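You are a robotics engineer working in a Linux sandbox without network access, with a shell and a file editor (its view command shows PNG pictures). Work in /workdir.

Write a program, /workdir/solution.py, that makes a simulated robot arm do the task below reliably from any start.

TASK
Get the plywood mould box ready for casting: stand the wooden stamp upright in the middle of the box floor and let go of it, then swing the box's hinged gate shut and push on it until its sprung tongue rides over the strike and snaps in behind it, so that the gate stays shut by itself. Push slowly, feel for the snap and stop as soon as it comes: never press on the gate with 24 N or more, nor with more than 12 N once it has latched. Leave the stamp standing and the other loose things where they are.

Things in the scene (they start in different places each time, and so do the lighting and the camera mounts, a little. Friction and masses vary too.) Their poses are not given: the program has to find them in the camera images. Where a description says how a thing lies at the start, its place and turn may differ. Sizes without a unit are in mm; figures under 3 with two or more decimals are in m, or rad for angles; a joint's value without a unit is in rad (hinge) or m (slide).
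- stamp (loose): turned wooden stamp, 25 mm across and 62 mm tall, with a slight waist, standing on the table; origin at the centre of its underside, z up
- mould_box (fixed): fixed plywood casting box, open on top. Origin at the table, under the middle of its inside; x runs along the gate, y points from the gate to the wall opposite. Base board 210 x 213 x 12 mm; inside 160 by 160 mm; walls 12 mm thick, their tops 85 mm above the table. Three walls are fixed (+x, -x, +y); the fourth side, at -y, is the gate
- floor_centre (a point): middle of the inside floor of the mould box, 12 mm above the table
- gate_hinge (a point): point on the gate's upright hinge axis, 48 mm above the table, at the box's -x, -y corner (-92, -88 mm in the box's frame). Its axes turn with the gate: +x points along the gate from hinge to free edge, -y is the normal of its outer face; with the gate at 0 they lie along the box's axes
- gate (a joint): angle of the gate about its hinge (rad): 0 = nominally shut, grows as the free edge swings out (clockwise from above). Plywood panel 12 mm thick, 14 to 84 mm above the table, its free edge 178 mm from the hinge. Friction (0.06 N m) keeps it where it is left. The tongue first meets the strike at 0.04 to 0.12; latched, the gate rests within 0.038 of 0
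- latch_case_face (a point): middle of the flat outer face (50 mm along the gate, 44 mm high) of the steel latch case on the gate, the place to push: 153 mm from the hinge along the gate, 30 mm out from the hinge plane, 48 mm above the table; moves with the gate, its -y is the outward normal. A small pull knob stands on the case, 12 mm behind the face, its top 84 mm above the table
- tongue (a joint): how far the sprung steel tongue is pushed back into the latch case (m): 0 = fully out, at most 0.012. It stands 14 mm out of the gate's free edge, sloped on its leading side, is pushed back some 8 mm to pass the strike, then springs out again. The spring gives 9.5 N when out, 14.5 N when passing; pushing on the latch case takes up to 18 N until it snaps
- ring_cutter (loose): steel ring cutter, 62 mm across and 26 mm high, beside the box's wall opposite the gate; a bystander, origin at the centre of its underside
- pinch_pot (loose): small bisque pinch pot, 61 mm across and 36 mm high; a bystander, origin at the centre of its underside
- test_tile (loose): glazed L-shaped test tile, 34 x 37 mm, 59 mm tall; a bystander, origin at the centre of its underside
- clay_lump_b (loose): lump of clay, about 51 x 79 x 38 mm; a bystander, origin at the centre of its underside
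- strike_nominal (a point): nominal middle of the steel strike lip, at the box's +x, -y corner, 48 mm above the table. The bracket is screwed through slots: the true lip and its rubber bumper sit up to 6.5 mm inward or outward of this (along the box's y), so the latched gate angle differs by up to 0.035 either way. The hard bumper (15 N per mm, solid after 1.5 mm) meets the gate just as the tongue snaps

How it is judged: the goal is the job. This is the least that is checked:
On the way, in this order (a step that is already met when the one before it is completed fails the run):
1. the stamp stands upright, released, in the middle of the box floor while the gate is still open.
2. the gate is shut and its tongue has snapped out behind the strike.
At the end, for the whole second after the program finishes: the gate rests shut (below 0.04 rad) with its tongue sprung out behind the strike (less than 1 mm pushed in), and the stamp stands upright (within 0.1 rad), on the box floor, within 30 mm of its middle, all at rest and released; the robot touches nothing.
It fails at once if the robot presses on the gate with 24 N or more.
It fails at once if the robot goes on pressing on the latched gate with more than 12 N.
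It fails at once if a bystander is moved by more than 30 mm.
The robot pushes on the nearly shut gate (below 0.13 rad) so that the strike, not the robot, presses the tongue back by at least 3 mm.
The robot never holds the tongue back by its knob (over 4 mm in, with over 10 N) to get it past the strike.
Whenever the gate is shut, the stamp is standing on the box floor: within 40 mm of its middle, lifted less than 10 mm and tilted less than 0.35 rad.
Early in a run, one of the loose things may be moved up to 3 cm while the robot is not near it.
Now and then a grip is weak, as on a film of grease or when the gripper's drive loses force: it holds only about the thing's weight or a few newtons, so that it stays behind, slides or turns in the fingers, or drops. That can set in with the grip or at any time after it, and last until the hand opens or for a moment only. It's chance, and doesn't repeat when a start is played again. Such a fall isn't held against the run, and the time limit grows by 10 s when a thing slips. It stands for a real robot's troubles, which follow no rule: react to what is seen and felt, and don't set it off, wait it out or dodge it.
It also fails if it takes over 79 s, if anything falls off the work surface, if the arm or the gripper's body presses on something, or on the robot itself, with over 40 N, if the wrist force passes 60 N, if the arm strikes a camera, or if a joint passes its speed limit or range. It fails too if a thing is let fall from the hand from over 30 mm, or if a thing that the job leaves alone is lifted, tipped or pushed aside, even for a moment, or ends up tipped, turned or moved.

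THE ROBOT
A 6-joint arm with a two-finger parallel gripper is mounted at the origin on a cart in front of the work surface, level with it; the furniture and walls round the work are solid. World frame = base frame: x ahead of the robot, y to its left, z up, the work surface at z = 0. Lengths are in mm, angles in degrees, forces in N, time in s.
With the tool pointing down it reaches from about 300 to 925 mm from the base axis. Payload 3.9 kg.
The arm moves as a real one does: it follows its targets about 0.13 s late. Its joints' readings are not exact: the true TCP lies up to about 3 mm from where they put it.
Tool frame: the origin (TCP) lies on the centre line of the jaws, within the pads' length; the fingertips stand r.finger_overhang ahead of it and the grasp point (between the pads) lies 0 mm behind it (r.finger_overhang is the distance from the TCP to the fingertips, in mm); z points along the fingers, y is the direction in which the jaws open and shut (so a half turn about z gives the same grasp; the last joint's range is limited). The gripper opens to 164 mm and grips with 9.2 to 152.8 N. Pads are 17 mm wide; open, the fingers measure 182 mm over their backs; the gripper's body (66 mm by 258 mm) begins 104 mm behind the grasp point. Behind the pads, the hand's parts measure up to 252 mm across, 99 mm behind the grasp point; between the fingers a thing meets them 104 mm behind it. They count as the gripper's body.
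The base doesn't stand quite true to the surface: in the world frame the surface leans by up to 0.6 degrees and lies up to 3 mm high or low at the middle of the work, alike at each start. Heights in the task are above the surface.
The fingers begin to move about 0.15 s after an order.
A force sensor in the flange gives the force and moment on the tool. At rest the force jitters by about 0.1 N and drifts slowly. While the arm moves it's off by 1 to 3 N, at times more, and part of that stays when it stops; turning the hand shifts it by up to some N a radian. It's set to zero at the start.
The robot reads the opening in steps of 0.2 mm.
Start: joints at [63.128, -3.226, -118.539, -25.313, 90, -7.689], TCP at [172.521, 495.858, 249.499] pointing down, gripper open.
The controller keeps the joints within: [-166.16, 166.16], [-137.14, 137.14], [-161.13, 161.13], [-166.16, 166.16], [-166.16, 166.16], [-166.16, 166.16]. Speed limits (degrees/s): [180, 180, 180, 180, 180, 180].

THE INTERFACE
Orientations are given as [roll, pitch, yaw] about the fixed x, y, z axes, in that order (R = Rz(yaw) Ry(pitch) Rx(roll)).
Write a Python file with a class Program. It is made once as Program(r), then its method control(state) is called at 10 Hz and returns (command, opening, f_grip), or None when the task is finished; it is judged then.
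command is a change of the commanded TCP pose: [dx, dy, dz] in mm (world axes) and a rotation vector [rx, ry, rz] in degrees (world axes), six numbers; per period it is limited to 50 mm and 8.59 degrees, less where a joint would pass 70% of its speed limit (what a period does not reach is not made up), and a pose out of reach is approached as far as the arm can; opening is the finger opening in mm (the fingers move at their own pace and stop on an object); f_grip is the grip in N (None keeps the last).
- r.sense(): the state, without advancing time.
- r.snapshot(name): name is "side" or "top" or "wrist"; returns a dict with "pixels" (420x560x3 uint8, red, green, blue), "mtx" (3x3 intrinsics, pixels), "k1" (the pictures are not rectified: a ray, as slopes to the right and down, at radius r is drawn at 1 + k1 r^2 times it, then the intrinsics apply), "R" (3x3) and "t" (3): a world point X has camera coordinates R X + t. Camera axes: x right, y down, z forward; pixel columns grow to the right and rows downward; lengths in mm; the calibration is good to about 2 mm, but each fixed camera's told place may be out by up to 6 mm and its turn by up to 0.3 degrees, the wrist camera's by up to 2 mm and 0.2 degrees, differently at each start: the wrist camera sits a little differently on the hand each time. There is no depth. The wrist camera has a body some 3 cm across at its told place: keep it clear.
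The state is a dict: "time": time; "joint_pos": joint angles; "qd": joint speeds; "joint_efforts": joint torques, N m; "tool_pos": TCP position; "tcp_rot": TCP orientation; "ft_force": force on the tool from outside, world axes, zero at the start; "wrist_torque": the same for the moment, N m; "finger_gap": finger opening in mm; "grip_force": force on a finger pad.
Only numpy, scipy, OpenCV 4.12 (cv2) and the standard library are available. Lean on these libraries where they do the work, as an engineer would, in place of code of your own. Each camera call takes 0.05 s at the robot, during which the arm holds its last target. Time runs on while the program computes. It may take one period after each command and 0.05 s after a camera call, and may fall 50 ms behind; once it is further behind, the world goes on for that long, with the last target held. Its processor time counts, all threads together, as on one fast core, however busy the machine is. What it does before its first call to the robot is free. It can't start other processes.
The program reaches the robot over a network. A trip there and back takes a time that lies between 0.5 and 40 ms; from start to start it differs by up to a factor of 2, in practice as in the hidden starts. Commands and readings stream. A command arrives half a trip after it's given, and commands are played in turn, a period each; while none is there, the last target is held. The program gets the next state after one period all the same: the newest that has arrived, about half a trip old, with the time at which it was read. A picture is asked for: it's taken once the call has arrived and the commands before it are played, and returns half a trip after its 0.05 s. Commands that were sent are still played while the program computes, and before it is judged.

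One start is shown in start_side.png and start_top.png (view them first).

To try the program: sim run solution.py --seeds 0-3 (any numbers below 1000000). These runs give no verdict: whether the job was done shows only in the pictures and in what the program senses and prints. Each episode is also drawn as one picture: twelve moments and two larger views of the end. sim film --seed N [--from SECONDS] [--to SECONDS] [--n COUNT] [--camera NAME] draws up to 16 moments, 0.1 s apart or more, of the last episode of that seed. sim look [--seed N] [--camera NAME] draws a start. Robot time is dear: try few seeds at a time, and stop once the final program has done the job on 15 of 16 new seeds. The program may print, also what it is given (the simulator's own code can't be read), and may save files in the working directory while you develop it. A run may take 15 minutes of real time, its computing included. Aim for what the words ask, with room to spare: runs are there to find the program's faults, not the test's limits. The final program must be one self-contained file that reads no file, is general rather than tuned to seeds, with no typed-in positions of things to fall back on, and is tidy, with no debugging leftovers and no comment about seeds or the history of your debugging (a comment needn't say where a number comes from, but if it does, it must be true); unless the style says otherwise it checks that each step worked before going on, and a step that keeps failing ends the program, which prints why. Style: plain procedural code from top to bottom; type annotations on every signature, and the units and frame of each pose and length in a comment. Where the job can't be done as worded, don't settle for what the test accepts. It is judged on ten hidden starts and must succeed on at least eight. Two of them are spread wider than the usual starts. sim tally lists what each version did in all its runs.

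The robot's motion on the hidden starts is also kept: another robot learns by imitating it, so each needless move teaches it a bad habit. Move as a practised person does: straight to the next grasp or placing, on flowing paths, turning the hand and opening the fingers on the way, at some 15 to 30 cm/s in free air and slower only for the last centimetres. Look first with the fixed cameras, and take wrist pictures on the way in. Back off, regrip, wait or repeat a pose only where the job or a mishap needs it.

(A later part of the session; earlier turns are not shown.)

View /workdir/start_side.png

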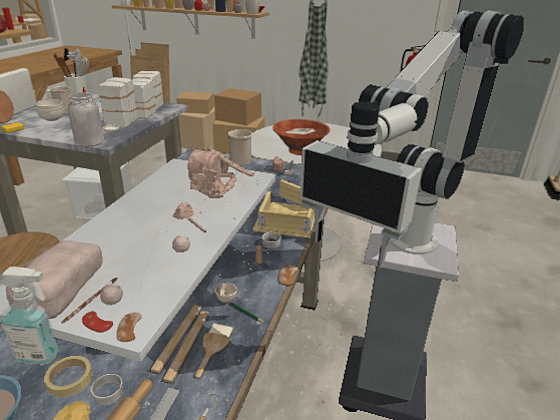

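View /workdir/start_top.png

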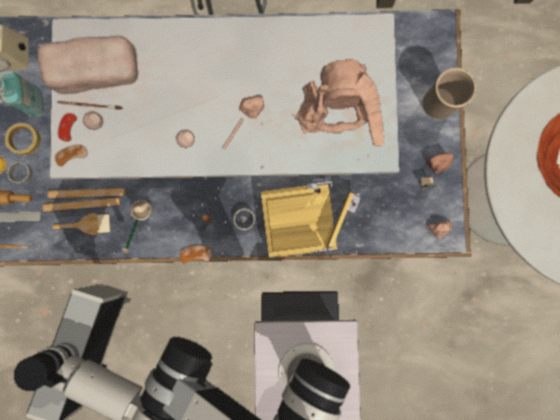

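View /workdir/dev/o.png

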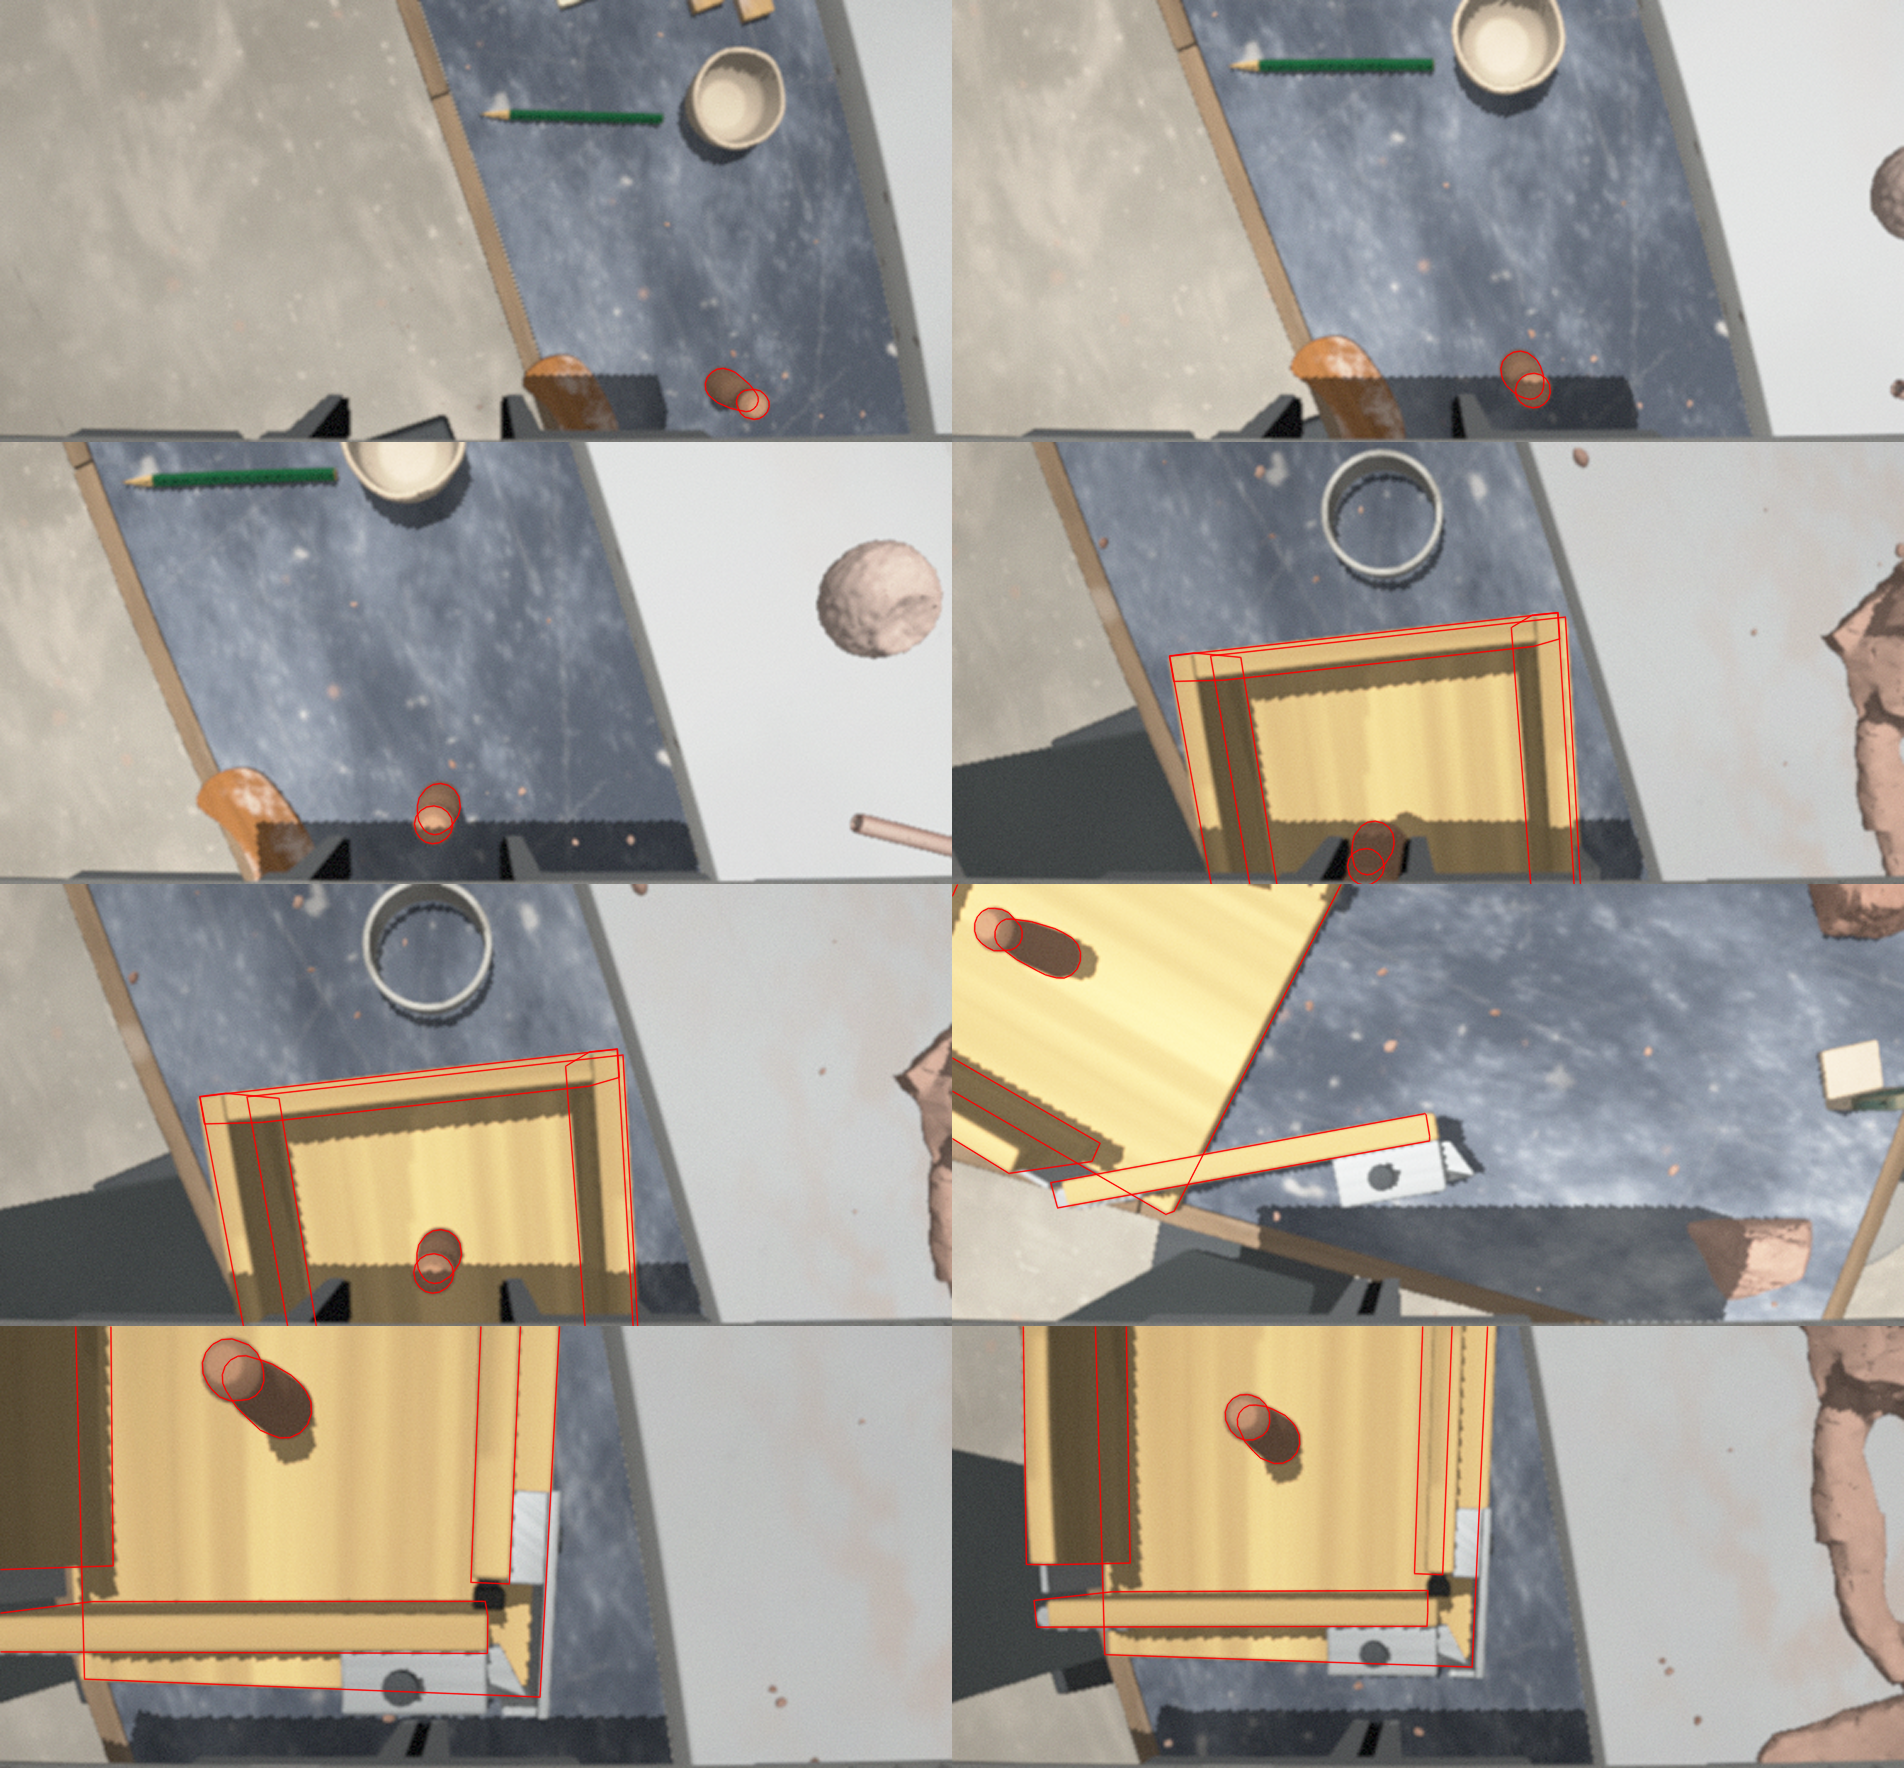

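```bash
cd /workdir; python3 - <<'E'
s=open('solution.py').read()
s=s.replace('''def fit_stamp(''','''def shut_gate_angle(picture: Picture, scene: Scene) -> float:
    """The angle of the nearly shut gate: where its plywood top borders the steel latch case."""
    mask = plywood_mask(picture, scene.split_hue).astype(np.float32)
    along = np.linspace(134, 172, 8)        # mm, gate frame x
    panel = np.array([(x, y, 84) for x in along for y in np.arange(-5.5, 0)])       # mm, gate frame
    case = panel - [0, 6, 0]
    angles = np.arange(-0.12, 0.3, 0.004)

    def yellow(points: Array) -> Array:
        pixels = np.array([project(picture, from_gate(scene.box, a, points)) for a in angles], np.float32)
        return cv2.remap(mask, pixels, None, cv2.INTER_LINEAR).mean(axis=1)

    # The base board's edge looks alike, but lies further out; the first border is the gate's.
    border = yellow(panel) - yellow(case)
    peaks = find_peaks(border, height=0.6)[0]
    return float(angles[peaks[0]]) if len(peaks) else np.inf


def fit_stamp(''')
s=s.replace("from scipy.integrate import cumulative_trapezoid\n","").replace("from scipy.spatial","from scipy.signal import find_peaks\nfrom scipy.spatial")
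s=s.replace('''        scene.box = refine_box(picture, scene.split_hue, np.r_[scene.box[:3], 0.03])
        if snapped and scene.box[3] < LATCHED_ANGLE:''','''        scene.box[3] = min(shut_gate_angle(picture, scene), FREE_ANGLE)
        if snapped and scene.box[3] < LATCHED_ANGLE:''')
s=s.replace("product((-8, 0, 8), (-12, 0, 12))","product((-16, -8, 0, 8, 16), (-15, 0, 15))").replace("LATCHED_ANGLE = 0.055 ","LATCHED_ANGLE = 0.06  ")
open('solution.py','w').write(s)
E
cat > dev/off2.py <<'E'
from off import *
log,pics=pickle.load(open('data/ex1.pkl','rb'))
sc=S.survey(arm(pics[0][2]))
for tag,st,d in pics:
    if tag in('near','latched','end'): print(tag,S.shut_gate_angle(S.take_picture(arm(d),sc,'wrist'),sc))
ims=[]
for s in range(70):
    c=dict(pics[0][2]['top']);c['pixels']=cv2.imread('looks/top_%d.png'%s)[...,::-1].copy()
    g=np.median(S.colour_plane(c['pixels'])[::4,::4],axis=(0,1));p=S.to_picture(c,g,420)
    b,sp=S.find_box(p);m=S.stamp_mask(p,sp)
    cand=sorted([(round(S.match(p,m,S.stamp_solids(q)),2),q.middle[:2].round().tolist()) for o in S.contours(m) for q in S.stamp_guesses(p,b,o)[:1]])[::-1]
    print(s,b,round(sp),'%.2f'%S.match(p,S.plywood_mask(p,sp),S.box_solids(b)),cand[:3])
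E
OMP_NUM_THREADS=1 python3 dev/off2.py
```

```text
near 0.2080000000000003
latched -0.02399999999999991
end -0.02399999999999991
0 [475.51 -14.9   -0.25   0.88] 52 0.95 [(np.float64(0.71), [478.0, 329.0]), (np.float64(0.35), [351.0, 58.0]), (np.float64(0.27), [773.0, 736.0])]
1 [496.62 100.27   0.24   0.63] 56 0.96 [(np.float64(0.64), [527.0, 452.0]), (np.float64(0.55), [382.0, -201.0]), (np.float64(0.35), [573.0, 776.0])]
2 [480.58   3.22  -0.18   0.65] 54 0.94 [(np.float64(0.59), [537.0, 405.0]), (np.float64(0.55), [369.0, 57.0]), (np.float64(0.38), [376.0, -122.0])]
3 [494.06  46.05   0.04   0.71] 52 0.93 [(np.float64(0.56), [515.0, 429.0]), (np.float64(0.51), [369.0, 52.0]), (np.float64(0.25), [773.0, 737.0])]
4 [472.51  24.58   0.18   0.57] 62 0.95 [(np.float64(0.77), [511.0, 885.0]), (np.float64(0.7), [528.0, 360.0]), (np.float64(0.46), [346.0, -229.0])]
5 [476.71 -33.03  -0.09   0.65] 61 0.93 [(np.float64(0.78), [559.0, 416.0]), (np.float64(0.68), [714.0, 383.0]), (np.float64(0.52), [360.0, 113.0])]
6 [490.33  16.23  -0.08   0.45] 53 0.91 [(np.float64(0.57), [573.0, 408.0]), (np.float64(0.35), [372.0, 87.0]), (np.float64(0.35), [370.0, -46.0])]
7 [500.98   1.52  -0.12   0.59] 52 0.96 [(np.float64(0.64), [465.0, 342.0]), (np.float64(0.55), [372.0, 114.0]), (np.float64(0.41), [376.0, -37.0])]
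8 [465.54  99.1    0.17   0.53] 57 0.95 [(np.float64(0.76), [436.0, 420.0]), (np.float64(0.53), [368.0, -363.0]), (np.float64(0.53), [351.0, 196.0])]
9 [487.19  26.89  -0.1    0.74] 61 0.93 [(np.float64(0.73), [531.0, 315.0]), (np.float64(0.51), [577.0, 618.0]), (np.float64(0.48), [364.0, -95.0])]
10 [467.21  91.94  -0.01   0.75] 52 0.93 [(np.float64(0.55), [515.0, 412.0]), (np.float64(0.21), [763.0, 770.0])]
11 [444.44  25.    -0.24   0.78] 53 0.96 [(np.float64(0.62), [464.0, 401.0]), (np.float64(0.29), [759.0, 742.0]), (np.float64(0.21), [550.0, 752.0])]
12 [480.11  20.06  -0.21   0.82] 59 0.92 [(np.float64(0.59), [578.0, 463.0]), (np.float64(0.39), [552.0, 647.0]), (np.float64(0.38), [482.0, 684.0])]
13 [491.33 -27.47   0.04   0.69] 48 0.91 [(np.float64(0.64), [511.0, 323.0]), (np.float64(0.25), [773.0, 748.0])]
14 [479.68  81.08   0.23   0.92] 53 0.94 [(np.float64(0.72), [465.0, 320.0]), (np.float64(0.3), [739.0, 754.0]), (np.float64(0.23), [352.0, -292.0])]
15 [488.18 -32.12  -0.07   0.5 ] 56 0.95 [(np.float64(0.59), [360.0, 46.0]), (np.float64(0.58), [471.0, 345.0]), (np.float64(0.35), [869.0, -460.0])]
16 [490.88  24.1    0.23   0.66] 60 0.92 [(np.float64(0.6), [462.0, 471.0]), (np.float64(0.4), [370.0, -78.0]), (np.float64(0.38), [759.0, 733.0])]
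17 [495.07 -75.21  -0.05   0.5 ] 48 0.94 [(np.float64(0.63), [584.0, 379.0]), (np.float64(0.54), [586.0, -450.0]), (np.float64(0.51), [529.0, 778.0])]
18 [474.96  48.58  -0.2    0.86] 50 0.92 [(np.float64(0.56), [517.0, 352.0]), (np.float64(0.26), [685.0, 707.0]), (np.float64(0.23), [760.0, 721.0])]
19 [474.01  89.59  -0.2    0.63] 55 0.92 [(np.float64(0.58), [360.0, 61.0]), (np.float64(0.55), [505.0, 328.0]), (np.float64(0.38), [449.0, 679.0])]
20 [478.15  13.57   0.12   0.51] 53 0.93 [(np.float64(0.75), [531.0, 368.0]), (np.float64(0.6), [412.0, -416.0]), (np.float64(0.35), [363.0, 73.0])]
21 [471.39  57.67  -0.23   0.93] 56 0.92 [(np.float64(0.61), [447.0, 369.0]), (np.float64(0.54), [342.0, -28.0]), (np.float64(0.42), [564.0, 758.0])]
22 [449.84 -10.86   0.01   0.45] 64 0.91 [(np.float64(0.8), [548.0, 295.0]), (np.float64(0.54), [704.0, 367.0]), (np.float64(0.43), [484.0, 661.0])]
23 [498.52  95.9    0.21   0.78] 54 0.93 [(np.float64(0.64), [585.0, 383.0]), (np.float64(0.27), [801.0, 759.0]), (np.float64(0.26), [594.0, 768.0])]
24 [486.4    5.45   0.01   0.94] 62 0.95 [(np.float64(0.58), [417.0, 482.0]), (np.float64(0.34), [944.0, -493.0]), (np.float64(0.32), [1085.0, -504.0])]
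25 [ 475.88 -127.65   -0.1     0.6 ] 49 0.89 [(np.float64(0.59), [569.0, 432.0]), (np.float64(0.23), [795.0, 757.0])]
26 [460.26  95.6    0.19   0.52] 48 0.90 [(np.float64(0.59), [453.0, 425.0]), (np.float64(0.28), [761.0, 744.0]), (np.float64(0.25), [686.0, 727.0])]
27 [499.05  20.01  -0.24   0.79] 51 0.91 [(np.float64(0.7), [497.0, 359.0]), (np.float64(0.45), [725.0, 703.0]), (np.float64(0.28), [797.0, 752.0])]
28 [492.88 100.55  -0.21   0.85] 55 0.95 [(np.float64(0.56), [363.0, 11.0]), (np.float64(0.55), [388.0, 467.0]), (np.float64(0.55), [362.0, 69.0])]
29 [445.91  28.04  -0.13   0.9 ] 52 0.93 [(np.float64(0.59), [551.0, 452.0]), (np.float64(0.41), [345.0, 78.0]), (np.float64(0.26), [758.0, 735.0])]
30 [486.9  -45.68   0.03   0.89] 53 0.92 [(np.float64(0.58), [471.0, 339.0]), (np.float64(0.41), [781.0, 730.0]), (np.float64(0.25), [590.0, 737.0])]
31 [483.21 -72.39   0.     0.83] 52 0.88 [(np.float64(0.67), [473.0, 336.0]), (np.float64(0.55), [733.0, 392.0]), (np.float64(0.54), [364.0, -268.0])]
32 [478.21 -17.9    0.09   0.5 ] 53 0.92 [(np.float64(0.54), [530.0, 432.0]), (np.float64(0.53), [354.0, 289.0]), (np.float64(0.26), [764.0, 759.0])]
33 [458.96  82.07  -0.03   0.44] 61 0.94 [(np.float64(0.68), [501.0, 385.0]), (np.float64(0.53), [536.0, 890.0]), (np.float64(0.51), [340.0, -95.0])]
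34 [488.05  -2.01  -0.08   0.65] 57 0.93 [(np.float64(0.62), [520.0, 348.0]), (np.float64(0.49), [375.0, 35.0]), (np.float64(0.47), [382.0, -198.0])]
35 [469.77  28.04   0.24   0.96] 50 0.94 [(np.float64(0.48), [357.0, 116.0]), (np.float64(0.46), [526.0, 375.0]), (np.float64(0.41), [357.0, -7.0])]
36 [459.78 -74.59  -0.04   0.76] 52 0.93 [(np.float64(0.74), [525.0, 279.0]), (np.float64(0.44), [717.0, 366.0]), (np.float64(0.41), [739.0, 728.0])]
37 [477.4    9.59  -0.13   0.56] 55 0.93 [(np.float64(0.65), [471.0, 461.0]), (np.float64(0.54), [348.0, -34.0]), (np.float64(0.54), [346.0, -193.0])]
38 [ 457.68 -103.96    0.07    0.83] 61 0.94 [(np.float64(0.6), [505.0, 291.0]), (np.float64(0.58), [524.0, 646.0]), (np.float64(0.57), [557.0, 634.0])]
39 [488.6  -15.32  -0.22   0.48] 55 0.93 [(np.float64(0.72), [513.0, 360.0]), (np.float64(0.51), [375.0, 60.0]), (np.float64(0.47), [379.0, -258.0])]
40 [480.07  38.73  -0.25   0.76] 51 0.96 [(np.float64(0.67), [466.0, 259.0]), (np.float64(0.28), [783.0, 716.0]), (np.float64(0.26), [704.0, 705.0])]
41 [474.89 -19.31  -0.15   0.75] 50 0.93 [(np.float64(0.57), [552.0, 397.0]), (np.float64(0.27), [754.0, 745.0])]
42 [446.05 -43.28   0.     0.47] 54 0.95 [(np.float64(0.53), [438.0, 411.0]), (np.float64(0.35), [342.0, 64.0]), (np.float64(0.3), [567.0, 751.0])]
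43 [ 494.31 -121.71    0.05    0.48] 53 0.90 [(np.float64(0.7), [540.0, 440.0]), (np.float64(0.57), [372.0, 2.0]), (np.float64(0.51), [380.0, -340.0])]
44 [466.87  55.29  -0.1    0.89] 54 0.96 [(np.float64(0.72), [473.0, 409.0]), (np.float64(0.51), [364.0, -95.0]), (np.float64(0.4), [519.0, 752.0])]
45 [466.94 -39.89   0.18   0.81] 53 0.95 [(np.float64(0.66), [548.0, 449.0]), (np.float64(0.25), [753.0, 751.0]), (np.float64(0.23), [503.0, 771.0])]
46 [489.75 -54.71   0.02   0.52] 53 0.95 [(np.float64(0.72), [494.0, 332.0]), (np.float64(0.58), [372.0, 181.0]), (np.float64(0.55), [379.0, -116.0])]
47 [495.17  52.32  -0.17   0.73] 55 0.96 [(np.float64(0.68), [530.0, 376.0]), (np.float64(0.58), [366.0, 39.0]), (np.float64(0.47), [370.0, -45.0])]
48 [449.4   22.05   0.2    0.61] 56 0.89 [(np.float64(0.72), [468.0, 332.0]), (np.float64(0.63), [539.0, 635.0]), (np.float64(0.59), [505.0, 647.0])]
49 [452.71 -18.28  -0.17   0.66] 48 0.91 [(np.float64(0.61), [486.0, 323.0])]
50 [484.88  67.91   0.23   0.61] 51 0.92 [(np.float64(0.55), [493.0, 395.0]), (np.float64(0.27), [779.0, 734.0])]
51 [504.39  24.57  -0.15   0.52] 63 0.95 [(np.float64(0.75), [575.0, 441.0]), (np.float64(0.57), [756.0, 396.0]), (np.float64(0.47), [583.0, 894.0])]
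52 [470.41  11.43  -0.05   0.67] 54 0.93 [(np.float64(0.67), [514.0, 452.0]), (np.float64(0.52), [357.0, 70.0]), (np.float64(0.3), [519.0, 773.0])]
53 [466.2   41.44   0.2    0.74] 53 0.93 [(np.float64(0.68), [579.0, 366.0]), (np.float64(0.5), [361.0, -219.0]), (np.float64(0.32), [781.0, 713.0])]
54 [464.66  95.53   0.13   0.58] 53 0.90 [(np.float64(0.53), [471.0, 351.0]), (np.float64(0.41), [357.0, 72.0]), (np.float64(0.33), [360.0, 107.0])]
55 [487.35 -13.04  -0.11   0.48] 52 0.95 [(np.float64(0.62), [554.0, 422.0]), (np.float64(0.5), [360.0, 85.0]), (np.float64(0.49), [364.0, -54.0])]
56 [470.43  46.85  -0.17   0.84] 53 0.93 [(np.float64(0.74), [494.0, 323.0]), (np.float64(0.25), [440.0, 693.0]), (np.float64(0.23), [750.0, 759.0])]
57 [472.42  75.67  -0.15   0.45] 54 0.93 [(np.float64(0.65), [506.0, 368.0]), (np.float64(0.29), [549.0, 730.0]), (np.float64(0.24), [758.0, 717.0])]
58 [478.6  101.69  -0.15   0.91] 53 0.94 [(np.float64(0.55), [499.0, 492.0]), (np.float64(0.34), [369.0, 85.0]), (np.float64(0.33), [578.0, 778.0])]
59 [484.55 -42.85   0.25   0.45] 62 0.90 [(np.float64(0.69), [526.0, 885.0]), (np.float64(0.6), [499.0, 450.0]), (np.float64(0.59), [543.0, 657.0])]
60 [482.29 -71.4   -0.18   0.6 ] 53 0.96 [(np.float64(0.61), [365.0, -126.0]), (np.float64(0.53), [361.0, -211.0]), (np.float64(0.52), [578.0, 453.0])]
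61 [507.72 -17.71  -0.1    0.68] 58 0.94 [(np.float64(0.62), [478.0, 297.0]), (np.float64(0.51), [376.0, -241.0]), (np.float64(0.48), [533.0, 644.0])]
62 [468.08  57.27  -0.1    0.55] 61 0.93 [(np.float64(0.7), [460.0, 274.0]), (np.float64(0.51), [345.0, 60.0]), (np.float64(0.51), [345.0, -43.0])]
63 [473.29  78.08   0.01   0.81] 51 0.92 [(np.float64(0.66), [556.0, 322.0]), (np.float64(0.38), [561.0, 732.0]), (np.float64(0.35), [354.0, 58.0])]
64 [447.73  82.17  -0.07   0.68] 64 0.92 [(np.float64(0.53), [481.0, 425.0]), (np.float64(0.43), [339.0, -52.0]), (np.float64(0.42), [340.0, -107.0])]
65 [493.49 -46.2    0.26   0.79] 52 0.93 [(np.float64(0.67), [426.0, 457.0]), (np.float64(0.27), [766.0, 757.0])]
66 [459.38  24.04  -0.15   0.64] 51 0.92 [(np.float64(0.63), [465.0, 312.0]), (np.float64(0.32), [751.0, 735.0]), (np.float64(0.32), [715.0, 368.0])]
67 [472.85 -36.24  -0.11   0.85] 55 0.93 [(np.float64(0.73), [555.0, 338.0]), (np.float64(0.54), [355.0, -301.0]), (np.float64(0.52), [360.0, 43.0])]
68 [456.64  39.25   0.05   0.92] 50 0.92 [(np.float64(0.61), [509.0, 383.0]), (np.float64(0.39), [749.0, 743.0]), (np.float64(0.24), [781.0, 733.0])]
69 [472.2   -0.08   0.13   0.92] 56 0.91 [(np.float64(0.57), [356.0, 70.0]), (np.float64(0.53), [517.0, 358.0]), (np.float64(0.39), [513.0, 773.0])]
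```

```bash
cd /workdir; for s in $(seq 30 69); do f=$(sim look --seed $s --camera side | awk '{print $2}'); mv $f looks/side_$s.png; done
cat > dev/reg.py <<'E'
from off import *
log,pics=pickle.load(open('data/ex1.pkl','rb'));ref=pics[0][2]
sift=cv2.SIFT_create(contrastThreshold=.01);out=[]
def feat(im):
    k,d=sift.detectAndCompute(cv2.resize(cv2.cvtColor(im,cv2.COLOR_RGB2GRAY),None,fx=2,fy=2),None);return (np.array([q.pt for q in k])+.5)/2-.5,d
F={n:feat(ref[n]['pixels']) for n in('top','side')}
for s in range(70):
    D={}
    for n in F:
        c=dict(ref[n]);c['pixels']=cv2.imread('looks/%s_%d.png'%(n,s))[...,::-1].copy()
        p0,d0=F[n];X=onz(ref[n],p0,10);ok=(X[:,0]>350)&(X[:,0]<1000)&(X[:,1]>-500)&(X[:,1]<900)
        p,d=feat(c['pixels']);m=[a for a,b in cv2.BFMatcher().knnMatch(d0[ok],d,k=2) if a.distance<.8*b.distance]
        O=X[ok][[a.queryIdx for a in m]];I=p[[a.trainIdx for a in m]]
        r,rv,tv,inl=cv2.solvePnPRansac(O,I,c['mtx'],np.array([c['k1'],0,0,0]),cv2.Rodrigues(c['R'])[0],c['t'].reshape(3,1).copy(),True,500,1.5)
        c['R']=cv2.Rodrigues(rv)[0];c['t']=tv.ravel();D[n]=c
    out.append(D)
pickle.dump(out,open('data/looks.pkl','wb'))
E
python3 dev/reg.py
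python3 - <<'E'
s=open('solution.py').read()
a=s.index("    drawn = np.zeros_like(seen)");b=s.index("def fit_outline")
s=s[:a]+'''    rows, columns = np.indices(seen.shape).reshape(2, -1)
    drawn = distance_outside(polygons, np.column_stack([columns, rows]) + low) < 0
    return np.count_nonzero(drawn & seen.ravel()) / np.count_nonzero(drawn | seen.ravel())


'''+s[b:]
s=s.replace('''    hue: Array              # degrees
    chroma: Array
    rows: int               # px: how many rows, from the top, show the scene
''','''    red: Array              # log(red/green), 0 for grey
    yellow: Array           # log(green/blue), 0 for grey
    hue: Array              # degrees from the red axis towards the yellow one
''')
s=s.replace('''    """A snapshot as hue and chroma about grey."""''','''    """The top rows (px) of a snapshot, in the colour plane about grey."""''')
s=s.replace('''    chroma, hue = cv2.cartToPolar(red, yellow, angleInDegrees=True)
    return Picture(shot, hue, chroma, rows)''','''    return Picture(shot, red, yellow, np.degrees(np.arctan2(yellow, red)))''')
s=s.replace("(picture.chroma > 0.2) & (picture.hue > split_hue)","(picture.yellow > 0.18) & (picture.hue > split_hue)")
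s=s.replace("(picture.chroma > 0.17) & (picture.hue > 10) & (picture.hue < split_hue), 5)","(picture.red > 0.11) & (picture.hue > -10) & (picture.hue < split_hue), 5)")
s=s.replace("in the colour plane of take_picture","as in Picture.hue")
s=s.replace('''    top_mask, side_mask = stamp_mask(top, split_hue), stamp_mask(side, split_hue)
    best, stamp = 0.0, None
    for outline in contours(top_mask):''','''    # On the open bench nothing reddish borders the stamp.
    top_mask, side_mask = top.red > 0.1, side.red > 0.1
    best, stamp = 0.0, None
    for outline in contours(stamp_mask(top, split_hue)):''')
open('solution.py','w').write(s)
E
cat > dev/off3.py <<'E'
from off import *
from itertools import product
for s,d in enumerate(pickle.load(open('data/looks.pkl','rb'))):
    t=time.time();sc=S.survey(arm(d));t=time.time()-t
    p,q=[S.to_picture(d[n],sc.grey,420) for n in('top','side')]
    c=[]
    for o in S.contours(S.stamp_mask(p,sc.split_hue)):
        for g in S.stamp_guesses(p,sc.box,o)[:1]:
            a=S.match(p,p.red>.1,S.stamp_solids(g));b=max(S.match(q,q.red>.1,S.stamp_solids(S.Stamp(g.middle+[x,y,0],None))) for x,y in product((-16,-8,0,8,16),(-15,0,15)))
            c.append((a*b,a,b,*g.middle[:2]))
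    c=np.array(sorted(c)[::-1][:2]);print(s,'%.2fs'%t,*c)
E
OMP_NUM_THREADS=1 python3 dev/off3.py;OMP_NUM_THREADS=1 python3 dev/off.py
```

```text
0 0.07s [  0.54   0.78   0.7  477.44 329.47] [  0.14   0.33   0.42 457.2  676.98]
1 0.09s [  0.6    0.86   0.7  509.75 424.05] [  0.18   0.45   0.4  352.97 415.56]
2 0.09s [  0.53   0.76   0.69 532.2  395.75] [  0.15   0.46   0.32 352.39 478.82]
3 0.07s [  0.6    0.84   0.71 506.45 426.72] [  0.15   0.5    0.3  523.61 758.24]
4 0.08s [  0.57   0.78   0.73 552.28 334.74] [  0.27   0.72   0.37 553.99 858.35]
5 0.08s [  0.62   0.86   0.72 563.33 406.83] [  0.18   0.5    0.36 352.72 517.93]
6 0.08s [  0.7    0.87   0.8  552.1  395.65] [  0.16   0.52   0.3  352.7  521.83]
7 0.08s [  0.62   0.86   0.72 448.5  303.02] [  0.13   0.34   0.37 351.17 -69.79]
8 0.07s [  0.65   0.82   0.79 445.17 404.06] [  0.18   0.51   0.35 354.   486.47]
9 0.09s [  0.57   0.83   0.68 518.48 321.27] [  0.23   0.53   0.44 462.83 739.49]
10 0.06s [  0.53   0.79   0.67 513.77 379.94]
11 0.07s [  0.62   0.81   0.77 474.64 389.9 ] [  0.15   0.34   0.44 457.22 676.63]
12 0.10s [  0.6    0.77   0.78 561.77 450.64] [  0.27   0.51   0.54 464.42 735.09]
13 0.06s [  0.6    0.87   0.69 491.83 316.67] [  0.01   0.44   0.03 734.16 366.67]
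14 0.06s [  0.54   0.75   0.72 481.68 306.59] [  0.15   0.34   0.45 457.65 677.37]
15 0.08s [  0.65   0.84   0.78 467.67 339.34] [  0.17   0.51   0.33 716.88 367.03]
16 0.08s [  0.58   0.83   0.7  450.34 472.9 ] [  0.16   0.43   0.37 785.21 655.65]
17 0.08s [  0.6    0.77   0.77 569.62 361.74] [  0.26   0.52   0.5  464.79 730.01]
18 0.06s [  0.6    0.83   0.72 514.91 355.05]
19 0.08s [  0.56   0.79   0.71 506.78 313.39] [  0.15   0.4    0.39 532.79 639.51]
20 0.08s [  0.57   0.76   0.75 530.8  339.98] [  0.15   0.51   0.29 526.21 759.48]
21 0.09s [  0.56   0.83   0.67 451.26 346.65] [  0.15   0.53   0.28 354.04 639.26]
22 0.08s [  0.54   0.75   0.71 557.96 289.15] [  0.17   0.53   0.31 352.41 724.41]
23 0.08s [  0.55   0.8    0.68 564.5  355.68] [  0.14   0.33   0.44 457.63 675.32]
24 0.07s [  0.63   0.9    0.69 398.22 483.23] [  0.17   0.49   0.34 353.31 602.68]
25 0.07s [  0.6    0.84   0.71 548.97 408.36] [  0.16   0.53   0.3  351.61 670.25]
26 0.06s [  0.57   0.84   0.69 455.6  411.65]
27 0.08s [  0.54   0.76   0.71 471.52 334.32] [  0.17   0.53   0.31 354.83 820.92]
28 0.08s [  0.58   0.88   0.66 391.17 435.77] [  0.15   0.51   0.29 523.78 759.96]
29 0.06s [  0.57   0.81   0.71 562.85 443.93] [  0.14   0.34   0.42 457.84 675.32]
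30 0.08s [  0.62   0.89   0.7  448.57 337.94] [  0.14   0.49   0.29 525.27 756.26]
31 0.09s [  0.6    0.82   0.74 463.36 317.4 ] [  0.25   0.47   0.54 462.86 732.97]
32 0.08s [  0.57   0.81   0.71 530.93 409.56] [  0.15   0.4    0.37 351.8  267.54]
33 0.09s [  0.61   0.9    0.68 519.93 390.34] [  0.18   0.48   0.38 563.81 910.06]
34 0.11s [  0.58   0.84   0.69 507.57 330.82] [  0.24   0.47   0.52 464.6  726.55]
35 0.09s [  0.67   0.84   0.79 523.83 357.6 ] [  0.27   0.53   0.51 465.   728.45]
36 0.08s [  0.56   0.81   0.69 535.04 280.71] [  0.14   0.41   0.35 782.94 654.58]
37 0.09s [  0.57   0.75   0.75 470.69 457.62] [  0.16   0.54   0.3  354.9  751.71]
38 0.08s [  0.63   0.87   0.72 511.37 284.87] [  0.22   0.53   0.42 464.76 739.84]
39 0.08s [  0.59   0.81   0.73 500.26 363.86] [  0.16   0.53   0.3  354.45 882.73]
40 0.08s [  0.63   0.86   0.73 459.08 261.57] [  0.14   0.5    0.29 525.64 755.76]
41 0.06s [  0.51   0.8    0.63 565.86 383.46] [   0.      0.26    0.   1028.76  550.99]
42 0.10s [  0.63   0.83   0.76 439.44 392.78] [  0.17   0.41   0.41 532.18 637.44]
43 0.09s [  0.57   0.8    0.71 534.26 431.23] [  0.26   0.51   0.5  464.73 724.26]
44 0.10s [  0.54   0.84   0.65 471.84 409.95] [  0.28   0.47   0.6  464.32 729.94]
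45 0.08s [  0.61   0.82   0.74 561.77 433.47] [  0.17   0.51   0.33 353.32 587.57]
46 0.08s [  0.55   0.74   0.74 475.35 330.73] [  0.17   0.4    0.43 350.95 190.55]
47 0.10s [  0.65   0.84   0.78 527.38 370.73] [  0.17   0.51   0.33 353.3  551.3 ]
48 0.11s [  0.55   0.76   0.72 483.74 326.42] [  0.29   0.54   0.54 464.46 727.52]
49 0.06s [  0.63   0.91   0.69 477.02 325.02]
50 0.07s [  0.54   0.8    0.67 487.64 392.81] [  0.13   0.45   0.29 353.97 566.54]
51 0.08s [  0.63   0.79   0.79 552.14 405.84] [  0.23   0.65   0.36 553.74 858.  ]
52 0.07s [  0.6    0.81   0.74 515.45 435.07] [  0.15   0.52   0.3  353.92 686.49]
53 0.09s [  0.6    0.86   0.7  564.65 376.6 ] [  0.17   0.54   0.31 353.31 669.24]
54 0.09s [  0.64   0.9    0.71 470.24 339.19] [  0.19   0.42   0.46 351.35 207.69]
55 0.10s [  0.57   0.79   0.73 555.17 389.41] [  0.23   0.48   0.48 463.55 736.27]
56 0.08s [  0.67   0.77   0.88 499.77 301.3 ] [  0.16   0.51   0.32 353.74 622.61]
57 0.08s [  0.68   0.84   0.8  517.88 372.44] [  0.17   0.43   0.4  532.7  636.26]
58 0.09s [  0.58   0.84   0.69 485.89 459.09] [  0.17   0.45   0.37 533.06 640.03]
59 0.11s [  0.62   0.86   0.72 516.75 423.84] [  0.28   0.75   0.37 552.72 857.67]
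60 0.10s [  0.58   0.8    0.73 563.2  449.64] [  0.26   0.5    0.52 464.7  728.46]
61 0.10s [  0.59   0.87   0.68 464.8  299.38] [  0.27   0.49   0.55 464.77 734.27]
62 0.09s [  0.64   0.82   0.78 465.51 260.78] [  0.18   0.55   0.33 353.89 678.61]
63 0.09s [  0.59   0.78   0.77 558.21 325.09] [  0.27   0.51   0.53 464.73 732.67]
64 0.08s [  0.59   0.73   0.8  497.25 431.87] [  0.16   0.41   0.39 717.68 364.86]
65 0.07s [  0.59   0.86   0.69 426.8  439.97] [  0.06   0.43   0.14 351.2   52.02]
66 0.08s [  0.63   0.87   0.72 463.46 308.97] [  0.16   0.51   0.32 354.88 588.42]
67 0.09s [  0.52   0.73   0.71 552.41 350.83] [  0.29   0.54   0.53 465.21 727.53]
68 0.06s [  0.57   0.77   0.73 518.86 366.64] [   0.      0.25    0.   1019.25  786.83]
69 0.08s [  0.49   0.77   0.63 522.68 336.33] [  0.14   0.41   0.35 533.78 639.3 ]
[475.42 -14.76  -0.25   0.88] Stamp(middle=array([477.71, 329.16,  30.  ]), heading=None) 52.50517272949219 0.0623164176940918
mv [475.415, -14.763, -0.248, 0.878] Stamp(middle=array([474.08, 327.  ,  30.  ]), heading=None) 0.96 0.002 0.007 0.008
mv [475.415, -14.763, -0.248, 0.878] Stamp(middle=array([474.1 , 326.96,  30.  ]), heading=None) 0.93 0.002 0.008 0.009
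above [475.415, -14.763, -0.248, 0.878] Stamp(middle=array([473.2 , 327.35,  30.  ]), heading=None) 0.91 0.002 0.006 0.009
overbox [474.314, -14.985, -0.246, 0.878] Stamp(middle=array([453.87, -37.41,  42.  ]), heading=None) 0.7 0.002 0.021 0.012
left [474.991, -15.098, -0.245, 0.878] Stamp(middle=array([473.92, -18.33,  42.  ]), heading=None) 0.94 0.002 0.025 0.008
gate [472.978, -12.919, -0.245, 0.882] Stamp(middle=array([475.21, -14.  ,  42.  ]), heading=None) 0.93 0.002 0.029 0.026
latched [475.793, -16.884, -0.255, -0.031] Stamp(middle=array([474.38, -15.33,  42.  ]), heading=None) 0.96 0.002 0.031 0.014
end [471.347, -14.844, -0.245, -0.034] Stamp(middle=array([474.59, -15.51,  42.  ]), heading=None) 0.95 0.002 0.030 0.032
```

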